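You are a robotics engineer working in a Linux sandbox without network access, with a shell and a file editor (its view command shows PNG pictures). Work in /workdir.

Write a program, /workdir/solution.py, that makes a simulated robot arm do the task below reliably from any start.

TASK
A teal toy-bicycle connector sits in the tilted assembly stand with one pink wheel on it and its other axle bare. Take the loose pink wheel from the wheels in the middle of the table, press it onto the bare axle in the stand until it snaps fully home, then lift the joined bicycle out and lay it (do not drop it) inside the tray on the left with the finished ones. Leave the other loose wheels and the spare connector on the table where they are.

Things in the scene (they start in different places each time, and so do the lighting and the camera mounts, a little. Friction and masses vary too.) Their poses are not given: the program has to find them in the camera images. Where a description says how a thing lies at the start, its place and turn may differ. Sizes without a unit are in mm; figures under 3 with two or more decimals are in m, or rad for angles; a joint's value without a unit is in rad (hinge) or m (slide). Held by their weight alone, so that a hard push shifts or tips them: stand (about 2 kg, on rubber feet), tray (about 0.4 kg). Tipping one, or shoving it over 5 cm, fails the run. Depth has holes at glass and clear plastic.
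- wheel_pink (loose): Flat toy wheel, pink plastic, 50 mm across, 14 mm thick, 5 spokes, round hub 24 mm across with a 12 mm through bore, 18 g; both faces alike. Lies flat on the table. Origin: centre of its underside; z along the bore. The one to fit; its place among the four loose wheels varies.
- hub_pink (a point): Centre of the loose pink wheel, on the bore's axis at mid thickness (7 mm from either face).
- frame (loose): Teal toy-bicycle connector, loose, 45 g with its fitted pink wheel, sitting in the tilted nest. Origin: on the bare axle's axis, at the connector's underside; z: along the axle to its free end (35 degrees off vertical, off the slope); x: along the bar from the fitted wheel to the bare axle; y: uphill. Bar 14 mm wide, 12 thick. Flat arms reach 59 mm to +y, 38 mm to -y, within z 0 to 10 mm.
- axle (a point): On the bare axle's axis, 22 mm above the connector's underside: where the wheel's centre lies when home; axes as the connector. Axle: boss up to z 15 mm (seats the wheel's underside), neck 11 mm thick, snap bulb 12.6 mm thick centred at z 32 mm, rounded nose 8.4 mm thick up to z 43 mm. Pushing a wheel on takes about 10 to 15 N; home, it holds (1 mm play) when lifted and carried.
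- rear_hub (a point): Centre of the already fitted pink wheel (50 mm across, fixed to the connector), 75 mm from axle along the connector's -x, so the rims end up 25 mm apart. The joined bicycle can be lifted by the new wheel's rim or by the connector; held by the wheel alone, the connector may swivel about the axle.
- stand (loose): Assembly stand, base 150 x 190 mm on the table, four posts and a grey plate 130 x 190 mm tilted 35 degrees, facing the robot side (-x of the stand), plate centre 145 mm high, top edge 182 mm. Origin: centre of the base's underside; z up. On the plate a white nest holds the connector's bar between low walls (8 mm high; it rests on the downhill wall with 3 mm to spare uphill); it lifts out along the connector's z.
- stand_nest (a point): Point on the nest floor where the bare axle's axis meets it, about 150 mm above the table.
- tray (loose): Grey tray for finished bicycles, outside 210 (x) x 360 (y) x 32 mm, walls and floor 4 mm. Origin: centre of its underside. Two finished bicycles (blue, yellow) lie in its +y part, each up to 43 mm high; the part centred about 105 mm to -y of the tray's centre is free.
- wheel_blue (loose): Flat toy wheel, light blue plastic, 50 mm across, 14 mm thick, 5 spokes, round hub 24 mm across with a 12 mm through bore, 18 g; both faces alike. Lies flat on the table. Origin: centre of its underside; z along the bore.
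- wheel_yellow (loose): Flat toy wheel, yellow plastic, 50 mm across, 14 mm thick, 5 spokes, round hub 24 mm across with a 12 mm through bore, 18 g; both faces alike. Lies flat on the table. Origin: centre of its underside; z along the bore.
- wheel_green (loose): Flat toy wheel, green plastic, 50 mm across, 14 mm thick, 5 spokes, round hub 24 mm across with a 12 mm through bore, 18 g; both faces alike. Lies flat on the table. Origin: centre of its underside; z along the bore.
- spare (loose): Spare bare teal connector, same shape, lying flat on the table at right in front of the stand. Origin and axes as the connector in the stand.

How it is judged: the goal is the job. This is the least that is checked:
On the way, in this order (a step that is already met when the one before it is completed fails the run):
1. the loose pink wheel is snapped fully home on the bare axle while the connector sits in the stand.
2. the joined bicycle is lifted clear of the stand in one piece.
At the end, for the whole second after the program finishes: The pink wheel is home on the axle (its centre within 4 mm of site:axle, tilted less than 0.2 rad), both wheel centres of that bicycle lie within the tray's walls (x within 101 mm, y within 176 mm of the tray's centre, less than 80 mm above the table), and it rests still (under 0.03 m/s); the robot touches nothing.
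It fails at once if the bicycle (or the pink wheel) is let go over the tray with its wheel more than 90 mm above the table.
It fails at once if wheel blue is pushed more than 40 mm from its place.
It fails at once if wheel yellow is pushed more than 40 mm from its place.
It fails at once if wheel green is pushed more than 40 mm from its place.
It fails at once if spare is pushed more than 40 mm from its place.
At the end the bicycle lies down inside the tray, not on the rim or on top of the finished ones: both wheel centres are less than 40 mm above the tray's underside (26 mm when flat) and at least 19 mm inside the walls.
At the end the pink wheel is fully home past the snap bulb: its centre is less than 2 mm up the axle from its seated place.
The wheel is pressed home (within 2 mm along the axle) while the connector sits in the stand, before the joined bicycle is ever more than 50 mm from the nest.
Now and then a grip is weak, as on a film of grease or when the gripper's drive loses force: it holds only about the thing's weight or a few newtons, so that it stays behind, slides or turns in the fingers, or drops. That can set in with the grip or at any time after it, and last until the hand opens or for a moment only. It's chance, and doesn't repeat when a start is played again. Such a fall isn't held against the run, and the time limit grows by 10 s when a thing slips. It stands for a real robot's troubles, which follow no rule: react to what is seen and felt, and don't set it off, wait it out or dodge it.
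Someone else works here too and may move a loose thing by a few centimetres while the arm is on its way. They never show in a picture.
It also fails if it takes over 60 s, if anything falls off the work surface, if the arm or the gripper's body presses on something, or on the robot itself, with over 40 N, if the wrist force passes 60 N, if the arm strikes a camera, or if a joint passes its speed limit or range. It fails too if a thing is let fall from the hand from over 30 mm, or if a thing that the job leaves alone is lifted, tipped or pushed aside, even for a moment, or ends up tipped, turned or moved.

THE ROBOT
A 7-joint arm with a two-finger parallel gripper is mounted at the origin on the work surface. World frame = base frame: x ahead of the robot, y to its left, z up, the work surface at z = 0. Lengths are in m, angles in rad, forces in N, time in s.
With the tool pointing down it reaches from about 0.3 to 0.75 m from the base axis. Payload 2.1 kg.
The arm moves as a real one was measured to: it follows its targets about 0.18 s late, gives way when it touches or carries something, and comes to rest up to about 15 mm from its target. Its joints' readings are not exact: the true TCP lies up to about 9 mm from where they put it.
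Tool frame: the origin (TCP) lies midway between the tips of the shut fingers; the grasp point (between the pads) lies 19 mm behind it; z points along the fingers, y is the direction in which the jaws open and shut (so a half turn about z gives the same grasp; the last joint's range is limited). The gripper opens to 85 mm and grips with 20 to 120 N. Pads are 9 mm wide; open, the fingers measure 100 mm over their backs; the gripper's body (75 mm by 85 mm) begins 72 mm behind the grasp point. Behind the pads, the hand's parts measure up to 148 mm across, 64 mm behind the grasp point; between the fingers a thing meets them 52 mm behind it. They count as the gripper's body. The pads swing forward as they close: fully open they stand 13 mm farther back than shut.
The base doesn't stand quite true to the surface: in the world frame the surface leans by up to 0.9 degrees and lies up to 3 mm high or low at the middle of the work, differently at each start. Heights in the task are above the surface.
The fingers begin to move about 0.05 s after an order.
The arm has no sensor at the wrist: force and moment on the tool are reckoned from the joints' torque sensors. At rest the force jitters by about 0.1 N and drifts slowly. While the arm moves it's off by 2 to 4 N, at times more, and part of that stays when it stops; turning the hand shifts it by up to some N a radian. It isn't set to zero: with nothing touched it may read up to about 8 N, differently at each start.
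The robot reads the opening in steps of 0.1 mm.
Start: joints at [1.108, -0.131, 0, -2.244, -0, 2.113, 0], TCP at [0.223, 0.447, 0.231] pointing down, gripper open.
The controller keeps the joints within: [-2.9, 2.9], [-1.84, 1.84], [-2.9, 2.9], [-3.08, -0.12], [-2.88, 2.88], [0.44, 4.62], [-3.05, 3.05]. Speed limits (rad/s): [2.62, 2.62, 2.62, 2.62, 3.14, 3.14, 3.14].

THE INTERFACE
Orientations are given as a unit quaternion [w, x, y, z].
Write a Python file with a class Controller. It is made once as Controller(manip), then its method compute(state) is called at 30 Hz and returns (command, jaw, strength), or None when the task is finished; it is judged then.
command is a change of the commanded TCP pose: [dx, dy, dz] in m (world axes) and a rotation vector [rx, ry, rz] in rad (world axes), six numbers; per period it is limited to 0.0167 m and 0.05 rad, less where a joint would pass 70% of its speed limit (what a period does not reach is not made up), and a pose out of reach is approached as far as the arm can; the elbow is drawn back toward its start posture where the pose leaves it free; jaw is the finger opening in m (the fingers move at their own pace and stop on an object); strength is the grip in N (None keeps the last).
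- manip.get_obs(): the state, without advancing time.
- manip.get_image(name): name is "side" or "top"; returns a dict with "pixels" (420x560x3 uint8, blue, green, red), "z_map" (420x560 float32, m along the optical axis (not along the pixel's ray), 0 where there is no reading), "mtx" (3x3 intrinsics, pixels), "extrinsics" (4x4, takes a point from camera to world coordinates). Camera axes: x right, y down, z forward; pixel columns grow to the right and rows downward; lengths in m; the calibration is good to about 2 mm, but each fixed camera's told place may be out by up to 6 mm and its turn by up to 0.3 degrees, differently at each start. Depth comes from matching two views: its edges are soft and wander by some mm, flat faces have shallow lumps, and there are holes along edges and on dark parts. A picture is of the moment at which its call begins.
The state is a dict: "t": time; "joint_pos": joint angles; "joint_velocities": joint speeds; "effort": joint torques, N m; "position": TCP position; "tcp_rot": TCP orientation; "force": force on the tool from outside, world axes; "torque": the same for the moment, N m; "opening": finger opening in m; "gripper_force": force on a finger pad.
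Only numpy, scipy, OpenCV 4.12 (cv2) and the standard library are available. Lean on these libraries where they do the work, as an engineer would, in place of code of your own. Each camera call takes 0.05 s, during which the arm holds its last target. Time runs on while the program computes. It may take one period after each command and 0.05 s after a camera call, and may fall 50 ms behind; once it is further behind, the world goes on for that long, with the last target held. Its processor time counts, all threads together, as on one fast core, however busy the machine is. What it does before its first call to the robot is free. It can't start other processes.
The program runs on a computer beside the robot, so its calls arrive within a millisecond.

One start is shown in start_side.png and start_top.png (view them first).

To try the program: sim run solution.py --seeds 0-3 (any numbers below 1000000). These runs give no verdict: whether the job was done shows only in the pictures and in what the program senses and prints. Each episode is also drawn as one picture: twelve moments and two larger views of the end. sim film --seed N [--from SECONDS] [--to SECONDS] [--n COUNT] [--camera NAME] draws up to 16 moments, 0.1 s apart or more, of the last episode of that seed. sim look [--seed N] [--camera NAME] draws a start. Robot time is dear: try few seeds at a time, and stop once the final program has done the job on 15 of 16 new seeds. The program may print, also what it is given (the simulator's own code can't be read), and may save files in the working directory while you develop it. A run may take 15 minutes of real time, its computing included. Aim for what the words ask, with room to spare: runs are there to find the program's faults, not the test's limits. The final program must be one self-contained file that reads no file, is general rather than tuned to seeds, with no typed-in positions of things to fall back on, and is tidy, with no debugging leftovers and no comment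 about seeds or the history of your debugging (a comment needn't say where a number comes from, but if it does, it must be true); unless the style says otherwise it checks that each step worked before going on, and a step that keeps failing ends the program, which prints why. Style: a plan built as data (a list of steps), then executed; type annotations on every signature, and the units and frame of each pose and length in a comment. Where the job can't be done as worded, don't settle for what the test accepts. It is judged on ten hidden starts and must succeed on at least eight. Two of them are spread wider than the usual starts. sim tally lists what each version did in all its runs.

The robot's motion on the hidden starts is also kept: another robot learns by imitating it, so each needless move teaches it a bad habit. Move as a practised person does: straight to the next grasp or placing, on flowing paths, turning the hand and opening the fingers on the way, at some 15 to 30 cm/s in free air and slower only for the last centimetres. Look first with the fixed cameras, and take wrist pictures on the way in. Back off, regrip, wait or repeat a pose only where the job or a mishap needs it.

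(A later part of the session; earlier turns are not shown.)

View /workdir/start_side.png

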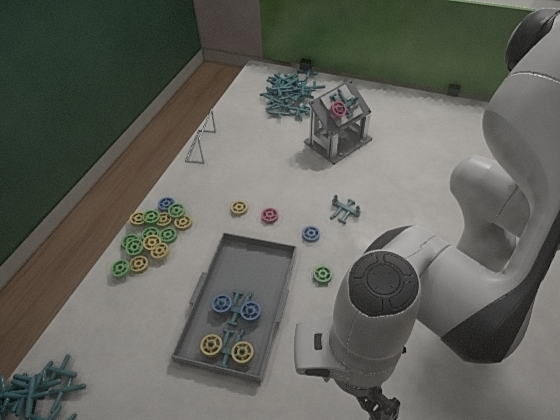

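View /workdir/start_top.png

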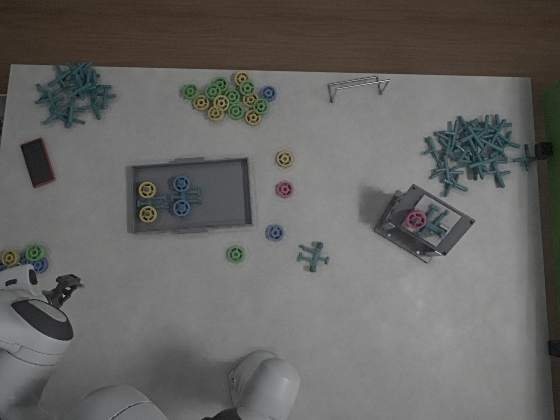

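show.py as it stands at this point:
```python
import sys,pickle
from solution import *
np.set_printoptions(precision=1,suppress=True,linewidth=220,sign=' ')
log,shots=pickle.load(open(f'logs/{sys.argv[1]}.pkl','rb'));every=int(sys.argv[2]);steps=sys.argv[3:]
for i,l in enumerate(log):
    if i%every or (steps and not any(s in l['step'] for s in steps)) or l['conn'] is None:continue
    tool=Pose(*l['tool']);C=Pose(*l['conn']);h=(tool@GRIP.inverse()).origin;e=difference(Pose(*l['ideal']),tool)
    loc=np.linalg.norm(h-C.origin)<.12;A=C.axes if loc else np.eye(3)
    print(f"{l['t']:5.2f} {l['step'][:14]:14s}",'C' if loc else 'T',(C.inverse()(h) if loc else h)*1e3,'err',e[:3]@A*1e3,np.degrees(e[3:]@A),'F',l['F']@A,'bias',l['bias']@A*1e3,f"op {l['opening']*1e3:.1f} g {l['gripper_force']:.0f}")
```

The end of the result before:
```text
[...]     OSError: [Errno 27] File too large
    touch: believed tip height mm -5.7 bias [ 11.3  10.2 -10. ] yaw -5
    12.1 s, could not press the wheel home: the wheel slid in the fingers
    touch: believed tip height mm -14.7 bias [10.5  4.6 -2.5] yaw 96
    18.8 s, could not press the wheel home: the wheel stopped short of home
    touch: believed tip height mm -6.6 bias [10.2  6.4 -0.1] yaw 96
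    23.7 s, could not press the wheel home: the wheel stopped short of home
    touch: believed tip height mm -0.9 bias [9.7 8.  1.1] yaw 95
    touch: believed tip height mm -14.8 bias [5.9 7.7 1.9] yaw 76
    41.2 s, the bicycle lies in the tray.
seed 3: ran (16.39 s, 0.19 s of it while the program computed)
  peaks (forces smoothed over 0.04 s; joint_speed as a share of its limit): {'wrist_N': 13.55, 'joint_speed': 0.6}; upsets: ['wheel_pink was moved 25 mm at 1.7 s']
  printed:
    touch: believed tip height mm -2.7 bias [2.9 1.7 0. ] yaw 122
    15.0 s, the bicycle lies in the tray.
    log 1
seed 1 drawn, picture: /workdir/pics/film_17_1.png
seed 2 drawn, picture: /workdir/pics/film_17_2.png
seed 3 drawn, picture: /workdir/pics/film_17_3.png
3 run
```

```bash
cd /workdir; wc -l part1.py part2.py; ls -la logs; python3 show.py 1 2 | cut -c1-190
```

View /workdir/pics/film_17_1.png

View /workdir/pics/film_17_2.png

```text
  526 part1.py
  746 part2.py
 1272 total
total 126708
drwxr-xr-x 2 agent agent     4096 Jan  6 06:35 .
drwxr-xr-x 5 agent agent     4096 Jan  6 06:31 ..
-rw-r--r-- 1 agent agent 28825131 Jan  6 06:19 0.pkl
-rw-r--r-- 1 agent agent 33801586 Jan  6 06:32 1.pkl
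-rw-r--r-- 1 agent agent 67108864 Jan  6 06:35 2.pkl
 0.37 reach for the  T [ 227.1  447.3  244.7] err [-0.2  0.3  0. ] [ 0. -0.  0.] F [ 1.   0.9  1.8] bias [ 0.  0.  0.] op 85.0 g 0
 0.43 reach for the  T [ 227.1  447.2  244.7] err [-1.3  2.3  0. ] [-0.  0. -0.] F [ 0.5  1.2  1.6] bias [ 0.  0.  0.] op 79.0 g 0
 0.50 reach for the  T [ 228.8  445.7  244.4] err [-2.9  6.5 -0.3] [-0.1  0.1 -0.2] F [-0.7  1.7  2.4] bias [ 0.  0.  0.] op 70.4 g 0
 0.57 reach for the  T [ 234.2  439.1  243.2] err [-2.3  8.  -1.3] [-0.3  0.2 -0.4] F [-0.2  1.7  2.3] bias [ 0.  0.  0.] op 70.0 g 0
 0.63 reach for the  T [ 242.8  428.5  242.3] err [ 0.7  7.1 -2.2] [-0.5  0.2 -0.4] F [ 0.2  0.5  0.2] bias [ 0.  0.  0.] op 70.0 g 0
 0.70 reach for the  T [ 252.2  416.1  242.1] err [ 3.5  6.3 -2.1] [-0.6  0.2 -0.6] F [ 1.4  0.2 -0.1] bias [ 0.  0.  0.] op 70.0 g 0
 0.77 reach for the  T [ 261.3  402.5  242.5] err [ 4.9  6.  -1.3] [-0.7  0.3 -0.7] F [ 0.4  1.3 -1.2] bias [ 0.  0.  0.] op 70.0 g 0
 0.83 reach for the  T [ 270.4  387.5  243. ] err [ 5.7  5.6 -0.3] [-0.7  0.3 -0.8] F [ 0.2  1.3 -0. ] bias [ 0.  0.  0.] op 70.0 g 0
 0.90 reach for the  T [ 280.   371.3  243.1] err [ 6.3  4.8  0.6] [-0.7  0.3 -0.8] F [ 0.5  0.7 -1.1] bias [ 0.  0.  0.] op 70.0 g 0
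 0.97 reach for the  T [ 289.6  354.2  242.8] err [ 6.9  3.6  1.2] [-0.7  0.3 -0.9] F [ 0.8  1.1 -0.4] bias [ 0.  0.  0.] op 70.0 g 0
 1.03 reach for the  T [ 299.2  336.7  242.1] err [ 7.2  2.1  1.5] [-0.7  0.3 -0.9] F [ 1.2  0.  -1.1] bias [ 0.  0.  0.] op 70.0 g 0
 1.10 reach for the  T [ 308.4  319.1  240.8] err [ 7.2  0.7  1.6] [-0.7  0.3 -0.9] F [ 0.2  0.7  0.4] bias [ 0.  0.  0.] op 70.0 g 0
 1.17 reach for the  T [ 317.3  301.6  239.1] err [ 6.8 -0.6  1.5] [-0.7  0.4 -0.9] F [ 1.2  1.  -0.5] bias [ 0.  0.  0.] op 70.0 g 0
 1.23 reach for the  T [ 325.8  284.4  237.1] err [ 6.1 -1.7  1.3] [-0.7  0.4 -0.9] F [ 0.3  0.1  0.9] bias [ 0.  0.  0.] op 70.0 g 0
 1.30 reach for the  T [ 334.2  267.3  234.8] err [ 5.2 -2.5  1.1] [-0.6  0.4 -0.9] F [ 0.9  1.7  0. ] bias [ 0.  0.  0.] op 70.0 g 0
 1.37 reach for the  T [ 342.4  250.4  232.1] err [ 4.1 -3.2  0.9] [-0.5  0.4 -0.8] F [ 0.4  0.7  1. ] bias [ 0.  0.  0.] op 70.0 g 0
 1.43 reach for the  T [ 350.6  233.7  229.2] err [ 3.  -3.8  0.6] [-0.5  0.5 -0.8] F [ 1.3  0.6  0.6] bias [ 0.  0.  0.] op 70.0 g 0
 1.50 reach for the  T [ 358.5  217.   225.8] err [ 1.8 -4.3  0.4] [-0.4  0.5 -0.7] F [-0.1 -0.2  0.5] bias [ 0.  0.  0.] op 70.0 g 0
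 1.57 reach for the  T [ 366.6  200.5  222.1] err [ 0.7 -4.8  0.1] [-0.5  0.4 -0.5] F [-0.5  0.3  0.9] bias [ 0.  0.  0.] op 70.0 g 0
 1.63 reach for the  T [ 374.6  184.   218. ] err [-0.4 -5.4 -0.1] [-0.5  0.4 -0.4] F [-0.6  0.5  0.1] bias [ 0.  0.  0.] op 70.0 g 0
 1.70 reach for the  T [ 382.4  168.2  213.7] err [-1.7 -5.3 -0.1] [-0.4  0.3 -0.3] F [-1.   0.9  0.6] bias [ 0.  0.  0.] op 70.0 g 0
 1.77 reach for the  T [ 389.9  153.4  209.2] err [-3.2 -4.4  0.4] [-0.2  0.3 -0.2] F [ 0.9 -0.2  1.6] bias [ 0.  0.  0.] op 70.0 g 0
 1.83 reach for the  T [ 397.2  138.9  204.6] err [-4.9 -3.2  1.2] [ 0.2  0.2 -0.1] F [ 0.6 -0.5  0.7] bias [ 0.  0.  0.] op 70.0 g 0
 1.90 reach for the  T [ 403.9  124.4  198.7] err [-7.  -2.2  1.5] [ 0.5  0.2 -0.1] F [ 0.4 -0.  -0.1] bias [ 0.  0.  0.] op 70.0 g 0
 1.97 reach for the  T [ 410.8  110.8  192.4] err [-8.8 -0.7  1.9] [ 0.9  0.2 -0.1] F [ 1.3 -1.   0.2] bias [ 0.  0.  0.] op 70.0 g 0
 2.03 reach for the  T [ 418.5   97.6  185.4] err [-9.7  1.   2.6] [ 1.3  0.2 -0. ] F [ 0.8  0.2 -0.4] bias [ 0.  0.  0.] op 70.0 g 0
 2.10 reach for the  T [ 426.5   84.5  177.3] err [-9.9  2.3  3.1] [ 1.6  0.2 -0. ] F [-0.  -0.2 -0.3] bias [ 0.  0.  0.] op 70.0 g 0
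 2.17 reach for the  T [ 434.2   71.7  167.6] err [-10.2   3.4   3. ] [ 1.9  0.3 -0.1] F [-0.6 -1.1  1.8] bias [ 0.  0.  0.] op 70.0 g 0
 2.28 reach for the  T [ 448.    51.3  148.4] err [-11.1   5.5   2.1] [ 2.5  0.6 -0.3] F [ 0.2 -0.9  0. ] bias [ 2.1  0.5  1.9] op 70.0 g 0
 2.35 reach for the  T [ 452.8   40.4  137.2] err [-11.    3.8   0.3] [ 2.1  0.7 -0.9] F [-0.1 -0.5 -0.1] bias [ 2.1  0.5  1.9] op 70.0 g 0
 2.42 reach for the  T [ 457.    32.1  127.8] err [-10.9   3.3  -0.7] [ 1.4  0.5 -1.9] F [ 0.4 -1.6 -0.3] bias [ 2.1  0.5  1.9] op 70.0 g 0
 2.48 reach for the  T [ 460.9   27.6  120.7] err [-10.7   3.6  -1.3] [ 0.4  0.4 -2.8] F [-0.1 -1.7 -2.1] bias [ 2.5  2.   2.3] op 70.0 g 0
 2.60 reach for the  T [ 469.7   21.5  115.9] err [-6.1  6.3  4. ] [-0.7 -0.1 -4.1] F [ 0.7  1.7 -0.1] bias [ 2.5  2.   2.3] op 70.0 g 0
 2.67 reach for the  T [ 474.2   16.3  115.2] err [-2.3  3.4  8.6] [-1.5 -0.5 -3.8] F [-0.6  0.4  0.1] bias [ 2.5  2.   2.3] op 70.0 g 0
 2.73 reach for the  T [ 475.8   10.2  112.5] err [-0.6 -2.1 11.8] [-2.5 -0.9 -3. ] F [ 0.1 -0.7  0.5] bias [ 2.5  2.   2.3] op 70.0 g 0
 2.85 reach for the  T [ 475.    10.5  104.9] err [-0.7 -3.9 15.1] [-2.8 -1.  -2.5] F [ 1.9 -0.3  2.5] bias [ 2.7  3.4  2.6] op 70.0 g 0
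 2.92 reach for the  T [ 474.6   13.5   99.1] err [-0.5 -1.2 14.8] [-2.1 -0.8 -2.4] F [ 0.5 -0.1  1.7] bias [ 2.7  3.4  2.6] op 70.0 g 0
 2.98 reach for the  T [ 473.8   14.1   90.8] err [-0.9 -1.1 12.7] [-1.5 -0.8 -1.8] F [ 1.1 -0.4  0.7] bias [ 2.7  3.4  2.6] op 70.0 g 0
 3.05 reach for the  T [ 472.8   12.8   79.7] err [-1.8 -2.3  9.3] [-1.2 -0.7 -0.9] F [ 1.  -0.3  1. ] bias [ 3.   2.7  1.4] op 70.0 g 0
 3.17 reach for the  T [ 472.7   17.1   63.6] err [-1.4  0.8  4. ] [-0.1 -0.2 -0.7] F [ 1.2 -1.1  0.6] bias [ 3.   2.7  1.4] op 70.0 g 0
 3.23 reach for the  T [ 473.    20.3   56. ] err [-0.9  3.5  2.1] [ 0.5 -0.  -0.4] F [ 0.9 -0.5  1.1] bias [ 3.   2.7  1.4] op 70.0 g 0
 3.30 reach for the  T [ 472.7   20.7   48.1] err [-1.   3.5  0.4] [ 0.5  0.1  0. ] F [ 0.4 -0.4  0.5] bias [ 3.   2.7  1.4] op 70.0 g 0
 3.42 grasp the whee T [ 472.4   18.8   35. ] err [-1.2  2.1 -1.4] [ 0.5  0.1  0.5] F [-0.8 -0.8 -0.1] bias [ 3.3  1.3 -0.1] op 70.0 g 0
 3.48 grasp the whee T [ 472.5   19.2   30.7] err [-0.7  1.9 -2.2] [ 0.7  0.1  0.6] F [ 0.4 -0.7  0.6] bias [ 3.3  1.3 -0.1] op 70.0 g 0
 3.55 grasp the whee T [ 472.4   19.4   27.5] err [-0.6  1.7 -1.9] [ 0.7  0.   0.6] F [-0.5 -0.4  1. ] bias [ 3.3  1.3 -0.1] op 70.0 g 0
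 3.62 grasp the whee T [ 471.9   19.4   24.6] err [-0.6  1.  -1.5] [ 0.4  0.   0.6] F [-0.5 -0.1  0.2] bias [ 2.9  1.7  0. ] op 70.0 g 0
 3.73 grasp the whee T [ 471.8   19.6   20.3] err [-0.6  1.2 -0.6] [ 0.2 -0.   0.6] F [-1.1  0.1  0.1] bias [ 2.9  1.7  0. ] op 70.0 g 0
 3.80 grasp the whee T [ 471.6   19.8   18.3] err [-0.7  1.5 -0.2] [ 0.2 -0.   0.5] F [-0.8  0.5  0.4] bias [ 2.9  1.7  0. ] op 70.0 g 0
 3.87 grasp the whee T [ 471.5   19.    16. ] err [-0.8  0.8 -0.3] [ 0.1 -0.   0.4] F [-1.3  0.5  0.1] bias [ 2.9  1.7  0. ] op 70.0 g 0
 3.93 grasp the whee T [ 471.4   18.2   13.7] err [-0.9  0.1 -0.6] [ 0.  -0.   0.4] F [-0.7  0.3  0.1] bias [ 2.9  1.7  0. ] op 70.0 g 0
 4.00 grasp the whee T [ 471.4   18.3   11.9] err [-0.9  0.1 -0.7] [ 0.1 -0.   0.3] F [-0.3  1.   0.3] bias [ 2.9  1.7  0. ] op 70.0 g 0
 4.07 grasp the whee T [ 471.7   18.7   10.4] err [-0.6  0.6 -0.8] [ 0.1  0.   0.3] F [-0.7  0.9  0.5] bias [ 2.9  1.7  0. ] op 70.0 g 0
 4.13 grasp the whee T [ 471.9   19.1    9.2] err [-0.3  0.9 -1. ] [ 0.1  0.   0.2] F [-0.9  0.5  0.9] bias [ 2.9  1.7  0. ] op 70.0 g 0
 4.20 grasp the whee T [ 471.9   19.2    8.1] err [-0.4  1.1 -1.1] [ 0.1  0.1  0.2] F [-0.6  0.8  1. ] bias [ 2.9  1.7  0. ] op 70.0 g 0
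 4.27 grasp the whee T [ 471.8   19.3    7.1] err [-0.5  1.2 -1.2] [ 0.   0.1  0.2] F [-0.5  1.   0.9] bias [ 2.9  1.7  0. ] op 70.0 g 0
 4.33 grasp the whee T [ 471.7   19.2    6.2] err [-0.6  1.1 -1.3] [-0.   0.1  0.2] F [-1.3  0.6  0.9] bias [ 2.9  1.7  0. ] op 70.0 g 0
 4.40 grasp the whee T [ 471.7   18.9    5.2] err [-0.6  0.8 -1.4] [-0.1  0.1  0.2] F [-1.5  0.4  1.4] bias [ 2.9  1.7  0. ] op 70.0 g 0
 4.47 grasp the whee T [ 471.6   18.6    4.3] err [-0.6  0.4 -1.6] [-0.1  0.1  0.2] F [-1.7  0.5  1.5] bias [ 2.9  1.7  0. ] op 70.0 g 0
 4.53 grasp the whee T [ 471.8   18.2    3.4] err [-0.5  0.1 -1.7] [-0.1  0.1  0.1] F [-1.8  0.2  1.6] bias [ 2.9  1.7  0. ] op 70.0 g 0
 4.60 grasp the whee T [ 471.9   18.     2.4] err [-0.3 -0.1 -1.8] [-0.1  0.1  0.1] F [-1.4  0.2  2. ] bias [ 2.9  1.7  0. ] op 70.0 g 0
 4.67 grasp the whee T [ 472.    17.9    1.5] err [-0.3 -0.2 -2. ] [-0.1  0.1  0.1] F [-1.5  0.8  1.6] bias [ 2.9  1.7  0. ] op 70.0 g 0
 4.73 grasp the whee T [ 471.9   18.     0.4] err [-0.4 -0.2 -2.2] [-0.1  0.1  0.1] F [-1.7  0.8  1.7] bias [ 2.9  1.7  0. ] op 70.0 g 0
 4.80 grasp the whee T [471.8  18.   -0.6] err [-0.5 -0.1 -2.5] [-0.1  0.1  0.1] F [-1.8  1.1  1.7] bias [ 2.9  1.7  0. ] op 70.0 g 0
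 4.87 grasp the whee T [471.8  18.   -1.5] err [-0.5 -0.1 -2.6] [-0.1  0.1  0.1] F [-1.8  1.4  2.3] bias [ 2.9  1.7  0. ] op 70.0 g 0
 4.93 grasp the whee T [ 472.    18.1    0.8] err [ 0.1  0.  -0.2] [-0.   0.1  0. ] F [-5.3 -0.1  8.4] bias [ 2.9  1.7  2.7] op 70.0 g 3
 5.00 grasp the whee T [ 472.1   18.1    1.1] err [ 0.1  0.  -1.3] [ 0.   0.1  0. ] F [-3.2  1.1  1.5] bias [ 2.9  1.7  2.7] op 70.0 g 0
 5.07 grasp the whee T [ 472.9   18.2    2.6] err [ 0.8  0.1 -1.7] [ 0.1 -0.  -0.1] F [-0.7  0.8  0.8] bias [ 2.9  1.7  2.7] op 70.0 g 0
 5.13 grasp the whee T [ 473.4   18.3    5.1] err [ 1.3  0.2 -0.5] [ 0.1 -0.1 -0.2] F [-0.3  0.9  1.1] bias [ 2.9  1.7  2.7] op 70.0 g 0
 5.20 grasp the whee T [ 473.7   17.5    6.2] err [ 1.5 -0.6 -0.1] [-0.1 -0.1 -0.1] F [-0.5  1.3  0.6] bias [ 2.9  1.7  2.7] op 70.0 g 0
 5.27 grasp the whee T [ 473.7   16.9    6. ] err [ 1.4 -1.2 -0.7] [-0.2 -0.2 -0.1] F [-0.2  1.6 -0.1] bias [ 2.9  1.7  2.7] op 68.5 g 0
 5.33 grasp the whee T [ 473.4   17.6    5.7] err [ 1.1 -0.6 -1.2] [-0.1 -0.1 -0.1] F [-0.2  1.5 -0.1] bias [ 2.9  1.7  2.7] op 59.1 g 0
 5.40 grasp the whee T [ 473.1   18.3    5.7] err [ 0.9  0.1 -1.3] [ 0.  -0.1 -0. ] F [-0.8 -3.  15.9] bias [ 2.9  1.7  2.7] op 49.4 g 25
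 5.47 grasp the whee T [ 473.6   18.1    7.5] err [ 1.4 -0.   0.5] [ 0.1 -0.2  0. ] F [ 0.1  1.2  0.6] bias [ 2.9  1.7  2.7] op 46.4 g 82
 5.53 grasp the whee T [ 473.6   17.2    7.3] err [ 1.4 -0.9  0.3] [-0.1 -0.2 -0. ] F [ 0.5  0.9 -0.1] bias [ 2.9  1.7  2.7] op 46.4 g 82
 5.60 carry the whee T [ 473.2   17.5    6.7] err [ 0.9 -0.6 -0.3] [-0.1 -0.1 -0. ] F [ 0.9  1.  -0.2] bias [ 2.9  1.7  2.7] op 46.4 g 82
 5.67 carry the whee T [ 473.    18.4    6.5] err [ 0.8  0.3 -0.9] [ 0.1 -0.1 -0. ] F [ 0.9  0.8  0.5] bias [ 2.9  1.7  2.7] op 46.4 g 82
 5.73 carry the whee T [ 472.9   18.5    6.8] err [ 0.6  0.4 -2.1] [ 0.1 -0.  -0. ] F [ 1.3  0.7 -0.5] bias [ 2.9  1.7  2.7] op 46.4 g 82
 5.80 carry the whee T [ 472.4   18.6    9.1] err [ 0.1  0.6 -3.1] [ 0.1  0.1 -0. ] F [ 1.5  0.2 -1.3] bias [ 2.9  1.7  2.7] op 46.4 g 82
 5.87 carry the whee T [ 472.6   19.2   14.3] err [ 0.3  1.6 -3.3] [ 0.3  0.2 -0.1] F [ 1.1  0.4 -1.7] bias [ 2.9  1.7  2.7] op 46.4 g 82
 5.93 carry the whee T [ 473.7   19.7   21.7] err [ 1.4  2.9 -3.9] [ 0.5  0.1 -0.1] F [ 0.3  0.8 -1.8] bias [ 2.9  1.7  2.7] op 46.4 g 82
 6.00 carry the whee T [ 474.6   18.9   30.8] err [ 2.1  3.5 -5.2] [ 0.5 -0.  -0. ] F [ 0.5  1.5 -1.9] bias [ 2.9  1.7  2.7] op 46.4 g 82
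 6.07 carry the whee T [ 475.5   16.7   42.5] err [ 2.7  3.9 -6.3] [ 0.4  0.   0.1] F [ 0.6  1.9 -1.2] bias [ 2.9  1.7  2.7] op 46.4 g 82
 6.13 carry the whee T [ 477.3   13.5   57.7] err [ 4.1  4.9 -5.8] [ 0.5  0.1  0.1] F [-0.1  2.7 -1.7] bias [ 2.9  1.7  2.7] op 46.4 g 82
 6.20 carry the whee T [ 479.9    8.1   75.6] err [ 6.3  5.3 -3.7] [ 0.5  0.2 -0. ] F [ 1.2  1.  -0.4] bias [ 2.9  1.7  2.7] op 46.4 g 82
 6.27 carry the whee T [482.4  -0.3  94.3] err [ 8.1  4.5 -1.1] [ 0.4  0.3 -0. ] F [ 1.5  1.8  0.6] bias [ 2.9  1.7  2.7] op 46.4 g 82
 6.33 carry the whee T [484.  -10.9 112.3] err [ 9.   3.   1.2] [ 0.2  0.3  0. ] F [ 1.1  1.6  0.4] bias [ 2.9  1.7  2.7] op 46.4 g 82
 6.40 carry the whee T [484.3 -23.3 128.5] err [ 8.4  1.2  2.4] [ 0.2  0.5  0.1] F [ 0.5  1.7  0.3] bias [ 2.9  1.7  2.7] op 46.4 g 82
 6.47 carry the whee T [483.7 -36.9 142.7] err [ 6.7 -0.6  2.5] [ 0.2  0.8  0.2] F [ 1.4  1.4  1.1] bias [ 2.9  1.7  2.7] op 46.4 g 82
 6.53 carry the whee T [483.4 -51.3 155.1] err [ 5.2 -2.1  1.7] [ 0.2  1.   0.3] F [ 0.   1.9  2.2] bias [ 2.9  1.7  2.7] op 46.4 g 82
 6.60 carry the whee T [483.2 -66.5 165.8] err [ 3.7 -3.3  0.3] [ 0.3  1.1  0.3] F [ 1.4  1.8  1.9] bias [ 2.9  1.7  2.7] op 46.4 g 82
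 6.67 carry the whee T [482.7 -82.9 175. ] err [ 1.7 -5.1 -1.8] [ 0.1  1.3  0.2] F [ 0.5  0.8  2. ] bias [ 2.9  1.7  2.7] op 46.4 g 82
 6.73 carry the whee T [482.4 -99.2 183.1] err [-0.2 -6.  -3.8] [ 0.1  1.6  0.2] F [-0.2  1.   1.1] bias [ 2.9  1.7  2.7] op 46.4 g 82
 6.80 carry the whee T [ 482.9 -114.2  190.7] err [-1.4 -5.  -5.4] [ 0.4  1.8  0.2] F [-0.7  0.7 -0.4] bias [ 2.9  1.7  2.7] op 46.4 g 82
 6.87 carry the whee T [ 484.2 -129.3  198. ] err [-2.1 -3.6 -6.3] [ 0.7  1.8  0.2] F [-0.7  0.5 -0.3] bias [ 2.9  1.7  2.7] op 46.4 g 82
 6.93 carry the whee T [ 485.8 -145.2  205.1] err [-2.6 -2.7 -6.6] [ 0.9  1.7  0.2] F [-0.6  0.7  0. ] bias [ 2.9  1.7  2.7] op 46.4 g 82
 7.00 carry the whee T [ 487.5 -161.7  211.8] err [-3.3 -2.  -6.3] [ 1.1  1.4  0.2] F [-0.6  0.   1.8] bias [ 2.9  1.7  2.7] op 46.4 g 82
 7.07 carry the whee T [ 489.3 -178.5  218.2] err [-4.  -1.3 -5.4] [ 1.3  1.2  0.2] F [ 0.1 -0.8  0.5] bias [ 2.9  1.7  2.7] op 46.4 g 82
 7.13 carry the whee T [ 491.2 -194.5  224.6] err [-5.   0.1 -3.6] [ 1.4  0.8  0.1] F [ 0.3 -0.6 -0.9] bias [ 2.9  1.7  2.7] op 46.4 g 82
 7.20 carry the whee T [ 493.2 -210.   229.5] err [-6.   1.9 -2.3] [ 1.5  0.4  0.1] F [ 0.8  0.9  1. ] bias [ 2.9  1.7  2.7] op 46.4 g 82
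 7.27 carry the whee T [ 495.7 -225.7  233. ] err [-6.8  2.7 -1.4] [ 1.6  0.2 -0. ] F [-0.3 -0.3  0.2] bias [ 2.9  1.7  2.7] op 46.4 g 82
 7.33 carry the whee T [ 498.2 -241.1  235.4] err [-7.7  2.8 -0.5] [ 1.6 -0.1 -0.1] F [-1.8  0.1  0.5] bias [ 2.9  1.7  2.7] op 46.4 g 82
 7.40 carry the whee T [ 501.  -256.2  236.5] err [-8.4  1.9  0.1] [ 1.5 -0.2 -0.2] F [-1.2  0.5  0.3] bias [ 2.9  1.7  2.7] op 46.4 g 82
 7.47 carry the whee T [ 504.6 -270.6  235.9] err [-8.4  0.4 -0.2] [ 1.1 -0.2 -0.5] F [-1.1 -0.4 -0.6] bias [ 2.9  1.7  2.7] op 46.4 g 82
 7.53 carry the whee C [-29.6 -15.8 114.1] err [ 0.6 -6.8  4.3] [-0.   0.5 -0.9] F [ 0.3  0.4 -0.2] bias [-2.   3.8  0.7] op 46.4 g 82
 7.60 carry the whee C [-21.  -12.1 109.3] err [ 0.  -5.9  4.1] [-0.1  0.4 -0.7] F [ 0.7  1.   0.1] bias [-2.   3.8  0.7] op 46.4 g 82
 7.67 carry the whee C [-13.7  -8.2 104.2] err [-0.1 -4.2  4. ] [-0.1  0.4 -0.5] F [-0.5  1.8  0.7] bias [-2.   3.8  0.7] op 46.4 g 82
 7.73 carry the whee C [-8.  -4.8 98.9] err [ 0.1 -2.5  3.8] [-0.1  0.3 -0.4] F [ 0.3  1.4  0.4] bias [-2.   3.8  0.7] op 46.4 g 82
 7.80 line the wheel C [-4.  -2.6 93.2] err [ 0.4 -1.4  3.2] [-0.2  0.2 -0.3] F [ 0.2  0.6 -0.1] bias [-2.   3.8  0.7] op 46.4 g 82
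 7.97 line the wheel C [-0.8  0.6 83.1] err [-0.9  0.   2. ] [-0.3  0.5  0. ] F [-0.2  1.  -0.6] bias [-0.6  5.2  1.8] op 46.4 g 82
 8.03 line the wheel C [-1.4  0.9 80.7] err [-1.5  0.6  2. ] [-0.3  0.6  0.1] F [-0.2  1.3  0.5] bias [-0.6  5.2  1.8] op 46.4 g 82
 8.10 line the wheel C [-0.8  0.8 78. ] err [-1.   0.6  1.9] [-0.2  0.4  0. ] F [-0.3  0.6  0.8] bias [-0.6  5.2  1.8] op 46.4 g 82
 8.17 line the wheel C [ 0.1 -0.2 74.3] err [-0.  -0.3  1.1] [-0.1  0.2  0.1] F [ 0.6  0.1 -0.1] bias [-0.6  5.2  1.8] op 46.4 g 82
 8.23 line the wheel C [-0.4 -1.4 71. ] err [-0.4 -1.4  0.4] [-0.2  0.2  0.1] F [ 0.4 -0.4 -0.6] bias [-0.6  5.2  1.8] op 46.4 g 82
 8.40 line the wheel C [-0.2  0.6 63.6] err [-0.6  0.4 -0.2] [ 0.   0.2  0. ] F [ 1.   0.4 -0.5] bias [ 0.2  5.5  0.2] op 46.4 g 82
 8.47 line the wheel C [-0.1  1.4 62.3] err [-0.3  1.3 -0.2] [ 0.1  0.2  0. ] F [ 0.7  0.3 -0.1] bias [ 0.2  5.5  0.2] op 46.4 g 82
 8.53 line the wheel C [-0.2  0.8 61. ] err [-0.3  0.8  0.5] [ 0.   0.2 -0. ] F [ 0.4 -0.4 -0. ] bias [ 0.2  5.5  0.2] op 46.4 g 82
 8.60 press the whee C [-0.2 -0.4 58.9] err [-0.2 -0.4  0.4] [-0.1  0.1 -0.1] F [-0.3 -0.2 -0.9] bias [ 0.2  5.5  0.2] op 46.4 g 82
 8.67 press the whee C [-0.1 -1.  56.7] err [-0.2 -1.  -0. ] [-0.1  0.1 -0. ] F [-0.5 -0.3 -0.7] bias [ 0.2  5.5  0.2] op 46.4 g 82
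 8.73 press the whee C [-0.5 -0.8 54.9] err [-0.5 -0.8  0.1] [-0.1  0.1  0. ] F [-1.  -0.4 -0.2] bias [ 0.2  5.5  0.2] op 46.4 g 82
 8.80 press the whee C [-0.7 -0.3 53.3] err [-0.7 -0.3  0.5] [-0.   0.1 -0. ] F [-1.  -0.2  0.1] bias [ 0.2  5.5  0.2] op 46.4 g 82
 8.87 press the whee C [-0.5  0.1 51.3] err [-0.5  0.1  0.8] [-0.   0.1 -0. ] F [-1.  -0.5 -0.2] bias [ 0.2  5.5  0.2] op 46.4 g 82
 8.93 press the whee C [-0.1  0.  49.2] err [-0.1  0.   0.9] [-0.   0.1  0. ] F [-1.2 -0.2  0. ] bias [ 0.2  5.5  0.2] op 46.4 g 82
 9.00 press the whee C [-0.2 -0.1 47. ] err [-0.2 -0.1  1. ] [ 0.   0.1  0. ] F [-1.1  0.2 -0.4] bias [ 0.2  5.5  0.2] op 46.4 g 82
 9.07 press the whee C [-0.4  0.  44.8] err [-0.4  0.1  1.2] [ 0.1  0.2 -0. ] F [-1.5 -0.1 -0.2] bias [ 0.2  5.5  0.2] op 46.4 g 82
 9.13 press the whee C [-0.4  0.2 42.6] err [-0.4  0.2  1.2] [ 0.1  0.2 -0.1] F [-0.8  0.   0.3] bias [ 0.2  5.5  0.2] op 46.4 g 82
 9.20 press the whee C [-0.2  0.1 40.2] err [-0.2  0.1  1.2] [ 0.1  0.1 -0.1] F [-0.6 -0.6  0.9] bias [ 0.2  5.5  0.2] op 46.4 g 82
 9.27 press the whee C [-0.1  0.  38. ] err [-0.1  0.   1.3] [ 0.   0.1 -0.1] F [-0.1 -0.7  1.2] bias [ 0.2  5.5  0.2] op 46.4 g 82
 9.33 press the whee C [-0.2  0.1 36. ] err [-0.1  0.1  1.7] [ 0.   0.1 -0.1] F [-0.2 -1.7  4.5] bias [ 0.2  5.5  0.2] op 46.4 g 82
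 9.40 press the whee C [-0.1  0.1 34.8] err [-0.1  0.1  2.8] [ 0.   0.2 -0. ] F [-0.6 -1.9  4.3] bias [ 0.2  5.5  0.2] op 46.4 g 82
 9.47 press the whee C [-0.1  0.1 33.7] err [-0.   0.1  4. ] [-0.   0.2 -0. ] F [-0.5 -1.8  5.5] bias [ 0.2  5.5  0.2] op 46.4 g 82
 9.53 press the whee C [-0.1  0.1 32.3] err [-0.   0.2  4.9] [-0.   0.2 -0.1] F [-0.8 -1.   4.7] bias [ 0.2  5.5  0.2] op 46.4 g 82
 9.60 press the whee C [-0.1  0.1 30.3] err [-0.   0.2  5.3] [-0.   0.1 -0.1] F [-0.6 -1.1  4.7] bias [ 0.2  5.5  0.2] op 46.4 g 82
 9.67 press the whee C [-0.1  0.1 28.2] err [-0.   0.2  5.5] [-0.   0.1 -0. ] F [-0.4 -1.   4.4] bias [ 0.2  5.5  0.2] op 46.4 g 82
 9.73 press the whee C [-0.1  0.1 26. ] err [-0.   0.3  5.7] [-0.   0.1 -0. ] F [ 0.  -0.8  4.7] bias [ 0.2  5.5  0.2] op 46.4 g 82
 9.80 press the whee C [-0.1  0.1 23.9] err [-0.1  0.3  5.9] [ 0.   0.2 -0.1] F [-0.3 -0.8  4.4] bias [ 0.2  5.5  0.2] op 46.4 g 82
 9.87 press the whee C [-0.2  0.3 21.4] err [-0.1  0.4  5.8] [ 0.1  0.2 -0.1] F [-0.5 -0.4  1.1] bias [ 0.2  5.5  0.2] op 46.4 g 82
 9.93 press the whee C [-0.3  0.7 18.3] err [ 0.  0.  0.] [ 0.1  0.1 -0.2] F [ 4.1 -3.3 31.2] bias [ 0.2  5.5  0.2] op 46.4 g 85
10.00 lift the bicyc C [-0.6  1.2 21.6] err [ 0.  0.  0.] [ 0.1  0.2 -0.2] F [-1.2 -1.6 12. ] bias [-0.4  5.6  3.3] op 46.4 g 83
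10.17 lift the bicyc C [-0.8  1.3 21.8] err [-0.2  0.1 -0.7] [ 0.1  0.2 -0.2] F [-0.3 -1.5  7.7] bias [-0.4  5.6  3.3] op 46.4 g 82
10.23 lift the bicyc C [-0.7  1.9 22.3] err [ 0.   0.7 -4.2] [ 0.2  0.2 -0.2] F [-0.1 -0.6 -0.5] bias [-0.4  5.6  3.3] op 46.4 g 82
10.30 lift the bicyc C [-1.2  3.6 26.3] err [-0.3  2.5 -7.2] [ 0.4  0.3 -0.1] F [ 0.2 -1.4 -2. ] bias [-0.4  5.6  3.3] op 46.3 g 82
10.37 lift the bicyc C [-2.2  4.3 34.9] err [-0.4  3.5 -7.7] [ 0.6  0.5  0.1] F [-0.1 -1.7 -1.9] bias [-0.4  5.6  3.3] op 46.3 g 82
10.43 lift the bicyc C [-2.4  6.2 47.2] err [ 1.5  6.1 -6.3] [ 0.9  0.5 -0. ] F [-0.3 -1.9 -0.9] bias [-0.4  5.6  3.3] op 46.3 g 82
10.50 lift the bicyc C [-3.8  7.7 61.7] err [ 4.8  9.  -4.1] [ 1.3  0.5 -0.1] F [ 1.2 -0.1  0.5] bias [-0.4  5.6  3.3] op 46.3 g 82
10.57 lift the bicyc C [-8.8  7.6 77.3] err [ 7.4 11.2 -1.3] [ 1.6  0.6 -0.1] F [ 1.  -0.6 -0.7] bias [-0.4  5.6  3.3] op 46.3 g 82
10.63 lift the bicyc C [-18.2   6.4  92.5] err [  8.7  13.1   1.8] [ 1.9  0.7 -0.1] F [ 2.4 -0.6 -0.6] bias [-0.4  5.6  3.3] op 46.3 g 82
10.70 lift the bicyc C [-31.3   4.1 105.8] err [  8.5  14.8   4.2] [ 2.2  0.7 -0.1] F [ 2.4  0.  -1. ] bias [-0.4  5.6  3.3] op 46.3 g 82
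10.77 lift the bicyc T [ 522.5 -265.1  245.8] err [ 8.5 -7.4 13.4] [ 0.3 -2.4  0.4] F [ 0.1 -1.9  0.1] bias [ 2.8  0.1  5.9] op 46.3 g 82
10.83 lift the bicyc T [ 515.5 -245.5  249.8] err [ 8.2 -4.2 13.4] [ 0.2 -2.3  0.6] F [-1.1 -0.1  1.2] bias [ 2.8  0.1  5.9] op 46.3 g 82
10.90 lift the bicyc T [ 508.9 -225.4  251.5] err [ 7.7 -1.2 12.2] [ 0.1 -2.1  0.7] F [-0.  -0.1  0.9] bias [ 2.8  0.1  5.9] op 46.3 g 82
10.97 lift the bicyc T [ 502.6 -205.9  251.6] err [  7.1   0.7  10.2] [-0.2 -1.9  0.7] F [ 0.3  0.3 -0.5] bias [ 2.8  0.1  5.9] op 46.3 g 82
11.03 lift the bicyc T [ 496.1 -186.9  250.5] err [ 5.9  2.1  7.5] [-0.5 -1.6  0.7] F [ 0.7 -1.  -0.9] bias [ 2.8  0.1  5.9] op 46.3 g 82
11.10 lift the bicyc T [ 489.5 -168.2  248.7] err [ 4.5  2.8  4.9] [-0.7 -1.2  0.6] F [ 1.  -0.2 -0.7] bias [ 2.8  0.1  5.9] op 46.3 g 82
11.17 lift the bicyc T [ 483.4 -150.1  246.9] err [ 3.2  3.   2.5] [-0.9 -0.9  0.6] F [ 0.1 -0.3 -0.3] bias [ 2.8  0.1  5.9] op 46.3 g 82
11.23 lift the bicyc T [ 477.7 -132.4  245. ] err [ 2.2  2.8  0.7] [-1.1 -0.7  0.5] F [-0.1 -1.3 -0.2] bias [ 2.8  0.1  5.9] op 46.3 g 82
11.30 lift the bicyc T [ 472.4 -114.6  243.3] err [ 1.4  2.4 -0.7] [-1.2 -0.5  0.4] F [ 0.4 -1.4 -1.9] bias [ 2.8  0.1  5.9] op 46.3 g 82
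11.37 lift the bicyc T [467.3 -96.9 241.6] err [ 0.8  2.1 -1.7] [-1.3 -0.3  0.3] F [ 0.4 -0.1  0.4] bias [ 2.8  0.1  5.9] op 46.3 g 82
11.43 lift the bicyc T [462.5 -79.1 239.9] err [ 0.3  1.8 -2.3] [-1.4 -0.2  0.2] F [-0.1 -0.1 -1.4] bias [ 2.8  0.1  5.9] op 46.3 g 82
11.50 lift the bicyc T [458.  -61.4 238.3] err [ 0.   1.5 -2.6] [-1.4 -0.1  0.1] F [-0.1 -0.1 -1.2] bias [ 2.8  0.1  5.9] op 46.3 g 82
11.57 lift the bicyc T [453.6 -43.6 236.5] err [-0.2  1.2 -2.7] [-1.5  0.1 -0. ] F [-0.1  0.2 -0.5] bias [ 2.8  0.1  5.9] op 46.3 g 82
11.63 lift the bicyc T [449.5 -25.8 234.6] err [-0.2  0.9 -2.7] [-1.5  0.2 -0.1] F [ 0.1 -0.5  0.5] bias [ 2.8  0.1  5.9] op 46.3 g 82
11.70 lift the bicyc T [445.4  -8.  232.5] err [-0.3  0.7 -2.7] [-1.5  0.3 -0.2] F [-0. -1. -1.] bias [ 2.8  0.1  5.9] op 46.3 g 82
11.77 lift the bicyc T [ 440.6   10.2  230.1] err [-1.   0.8 -2.6] [-1.4  0.6 -0.1] F [ 0.4 -1.5 -0.2] bias [ 2.8  0.1  5.9] op 46.3 g 82
11.83 lift the bicyc T [ 436.5   28.3  227.9] err [-1.3  1.  -2. ] [-1.2  0.7 -0.2] F [ 0.3 -0.6 -0.7] bias [ 2.8  0.1  5.9] op 46.3 g 82
11.95 carry the bicy T [ 429.6   61.   220.4] err [-0.4 -0.4 -1.8] [-1.1  0.6 -0.4] F [ 2.6  1.7 -0.5] bias [ 1.8  2.7  3.5] op 46.3 g 82
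12.02 carry the bicy T [ 425.8   75.1  216.9] err [-1.5 -0.7 -2.8] [-1.2  0.6 -0.4] F [ 0.2  0.3 -0.8] bias [ 1.8  2.7  3.5] op 46.3 g 82
12.08 carry the bicy T [ 422.9   88.9  214. ] err [-1.8 -3.6 -1.6] [-1.1  0.6 -0.6] F [ 1.  -2.5 -0.5] bias [ 1.8  2.7  3.5] op 46.3 g 82
12.15 carry the bicy T [ 421.   107.   211.4] err [-1.6 -3.4  1.2] [-0.6  0.3 -0.7] F [ 0.9 -1.1 -0.7] bias [ 1.8  2.7  3.5] op 46.3 g 82
12.22 carry the bicy T [ 418.8  127.1  207.1] err [-2.2 -1.3  3.4] [-0.2  0.1 -0.7] F [-0.3 -0.4  0.3] bias [ 1.8  2.7  3.5] op 46.3 g 82
12.28 carry the bicy T [ 416.6  146.7  200.6] err [-3.4  0.8  4.3] [-0.   0.1 -0.6] F [ 1.3  0.3  0.6] bias [ 1.8  2.7  3.5] op 46.3 g 82
12.35 carry the bicy T [ 415.   164.8  192.5] err [-4.5  2.1  4.4] [ 0.1  0.1 -0.6] F [ 0.1 -0.1  0.4] bias [ 1.8  2.7  3.5] op 46.3 g 82
12.42 carry the bicy T [ 413.8  181.5  183.1] err [-5.5  2.5  4.3] [ 0.3  0.3 -0.9] F [ 1.3 -1.1  1.4] bias [ 1.8  2.7  3.5] op 46.3 g 82
12.48 carry the bicy T [ 412.2  196.7  172.4] err [-7.2  2.2  3.6] [ 0.4  0.4 -0.9] F [ 0.3  0.3 -1.1] bias [ 1.8  2.7  3.5] op 46.3 g 82
12.55 carry the bicy T [ 410.8  210.9  161.2] err [-8.9  2.1  3.4] [ 0.5  0.6 -1. ] F [-0.4  1.5 -0.5] bias [ 1.8  2.7  3.5] op 46.3 g 82
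12.62 carry the bicy T [ 410.5  223.8  150. ] err [-9.7  2.1  3.6] [ 0.7  0.7 -1. ] F [ 1.4  0.4 -1.8] bias [ 1.8  2.7  3.5] op 46.3 g 82
12.68 carry the bicy T [ 411.2  234.8  138.5] err [-9.4  2.   3.6] [ 0.7  0.8 -1.1] F [ 0.  -0.5  0.1] bias [ 1.8  2.7  3.5] op 46.3 g 82
12.75 carry the bicy T [ 412.5  243.5  126.3] err [-8.5  1.5  3.1] [ 0.6  0.8 -1.1] F [ 0.   0.1 -0.3] bias [ 1.8  2.7  3.5] op 46.3 g 82
12.82 carry the bicy T [ 414.3  249.8  113.9] err [-7.2  0.5  2. ] [ 0.4  0.8 -1.1] F [-0.8  1.   0.9] bias [ 1.8  2.7  3.5] op 46.3 g 82
12.88 carry the bicy T [ 416.2  254.6  101.6] err [-5.6 -0.4  0.6] [ 0.1  0.7 -1.1] F [-0.4  1.3 -0.3] bias [ 1.8  2.7  3.5] op 46.3 g 82
12.95 carry the bicy T [ 417.8  258.4   90. ] err [-4.3 -0.7 -0.9] [-0.2  0.6 -0.9] F [ 1.8  0.1 -1.4] bias [ 1.8  2.7  3.5] op 46.3 g 82
13.02 carry the bicy T [ 418.9  261.2   79.3] err [-3.3 -0.5 -2.6] [-0.5  0.5 -0.7] F [ 1.   0.6 -1.3] bias [ 1.8  2.7  3.5] op 46.3 g 82
13.13 lay the bicycl T [ 417.8  262.2   62.3] err [-3.1 -0.8 -5.3] [-1.   0.4 -0.4] F [-0.   0.2 -0.8] bias [-0.3  1.2  2.3] op 46.3 g 82
13.20 lay the bicycl T [ 418.6  262.4   55.9] err [-2.8 -1.6 -6.6] [-1.1  0.4 -0.3] F [ 0.3  0.3 -0.9] bias [-0.3  1.2  2.3] op 46.3 g 82
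13.27 lay the bicycl T [ 420.4  263.    51.9] err [-1.5 -1.5 -5.6] [-1.   0.4 -0.2] F [-0.1 -0.3 -0.9] bias [-0.3  1.2  2.3] op 46.3 g 82
13.33 lay the bicycl T [ 422.5  264.1   49.2] err [ 0.3 -0.7 -3.4] [-0.6  0.2 -0.2] F [ 0.2  0.6 -0.9] bias [-0.3  1.2  2.3] op 46.3 g 82
13.40 lay the bicycl T [ 423.8  264.5   46.1] err [ 1.4 -0.5 -1.6] [-0.4 -0.  -0.2] F [ 0.9  0.3 -0.8] bias [-0.3  1.2  2.3] op 46.3 g 82
13.47 lay the bicycl T [ 424.   264.3   42.3] err [ 1.6 -0.8 -0.9] [-0.3 -0.1 -0.1] F [ 0.7  0.2 -0.3] bias [-0.3  1.2  2.3] op 46.3 g 82
13.53 lay the bicycl T [ 423.6  264.2   38.2] err [ 1.2 -0.9 -1.2] [-0.3 -0.  -0.1] F [ 1.   0.9 -0.6] bias [-0.3  1.2  2.3] op 46.3 g 82
13.60 lay the bicycl T [ 423.4  264.3   34.5] err [ 0.9 -0.8 -1.8] [-0.3 -0.  -0. ] F [ 1.4  0.5 -1.6] bias [-0.3  1.2  2.3] op 46.3 g 82
13.67 lay the bicycl T [ 423.4  264.5   31.6] err [ 0.9 -0.7 -2.3] [-0.3 -0.   0. ] F [ 1.9  1.  -0.2] bias [-0.3  1.2  2.3] op 46.3 g 82
13.73 lay the bicycl T [ 423.7  264.8   29.5] err [ 1.2 -0.4 -2.4] [-0.3 -0.1 -0. ] F [ 1.1  0.5 -0.2] bias [-0.3  1.2  2.3] op 46.3 g 82
13.80 let go         T [ 423.9  265.    27.8] err [ 0.  0.  0.] [-0.2 -0.1 -0. ] F [-0.5 -1.  10.4] bias [-0.3  1.2  2.3] op 46.3 g 83
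13.87 let go         T [ 424.7  265.6   28. ] err [ 0.8  0.6  0.2] [-0.  -0.3 -0. ] F [ 1.   0.7  0.6] bias [-0.3  1.2  2.3] op 47.8 g 49
13.93 let go         T [ 424.7  265.4   27.7] err [ 0.8  0.5 -0. ] [ 0.  -0.2 -0.1] F [ 0.8  0.8  1. ] bias [-0.3  1.2  2.3] op 57.2 g 0
14.00 let go         T [ 424.7  265.2   27.6] err [ 0.9  0.2 -0.2] [ 0.  -0.2 -0.1] F [ 0.8  0.8  1.1] bias [-0.3  1.2  2.3] op 67.2 g 0
14.07 let go         T [ 424.7  265.1   27.4] err [ 0.8  0.1 -0.4] [ 0.1 -0.1 -0.1] F [ 0.7  0.9  0.8] bias [-0.3  1.2  2.3] op 70.0 g 0
14.13 let go         T [ 424.4  265.2   27.2] err [ 0.5  0.3 -0.7] [ 0.1 -0.1 -0. ] F [ 0.7  1.1  0.7] bias [-0.3  1.2  2.3] op 70.0 g 0
14.20 let go         T [ 424.1  265.4   27. ] err [ 0.2  0.4 -1.7] [ 0.1 -0.1  0.1] F [ 0.8  1.3  0.7] bias [-0.3  1.2  2.3] op 70.0 g 0
14.27 let go         T [ 424.3  265.1   27.2] err [ 0.4  0.2 -3.8] [-0.  -0.   0.2] F [ 0.3  1.  -0.3] bias [-0.3  1.2  2.3] op 70.0 g 0
14.33 let go         T [ 425.6  265.    29.2] err [ 1.7  0.  -6.2] [-0.2  0.1  0.3] F [ 0.9  0.8 -0.9] bias [-0.3  1.2  2.3] op 70.0 g 0
14.40 let go         T [ 427.4  265.4   34. ] err [ 3.5  0.4 -7.7] [-0.3  0.1  0.3] F [ 1.1 -0.2 -1.4] bias [-0.3  1.2  2.3] op 70.0 g 0
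14.47 let go         T [ 428.9  266.2   41.7] err [ 5.   1.2 -7.8] [-0.4  0.   0.4] F [ 0.8  0.4 -0.9] bias [-0.3  1.2  2.3] op 70.0 g 0
14.53 let go         T [ 429.8  267.    51.5] err [ 5.9  2.1 -6.5] [-0.3 -0.   0.4] F [-0.2  1.2 -0.4] bias [-0.3  1.2  2.3] op 70.0 g 0
14.60 let go         T [ 430.1  267.7   62.3] err [ 6.3  2.7 -4.2] [-0.2 -0.1  0.4] F [-0.8  0.8 -0.4] bias [-0.3  1.2  2.3] op 70.0 g 0
14.67 let go         T [ 429.9  268.    72.9] err [ 6.1  3.1 -1.5] [-0.1 -0.2  0.3] F [-0.4  1.4 -0.9] bias [-0.3  1.2  2.3] op 70.0 g 0
14.73 let go         T [ 429.1  268.    82.4] err [ 5.3  3.1  1. ] [ 0.1 -0.3  0.3] F [-0.7  1.   0.2] bias [-0.3  1.2  2.3] op 70.0 g 0
14.80 let go         T [ 427.8  267.5   89.9] err [ 4.1  2.6  2.8] [ 0.3 -0.3  0.2] F [-0.3 -0.2 -0.3] bias [-0.3  1.2  2.3] op 70.0 g 0
14.87 find the parts T [ 426.3  266.8   95.3] err [ 2.6  1.9  3.8] [ 0.3 -0.3  0.1] F [ 0.4 -0.3  0.2] bias [-0.3  1.2  2.3] op 70.0 g 0
```

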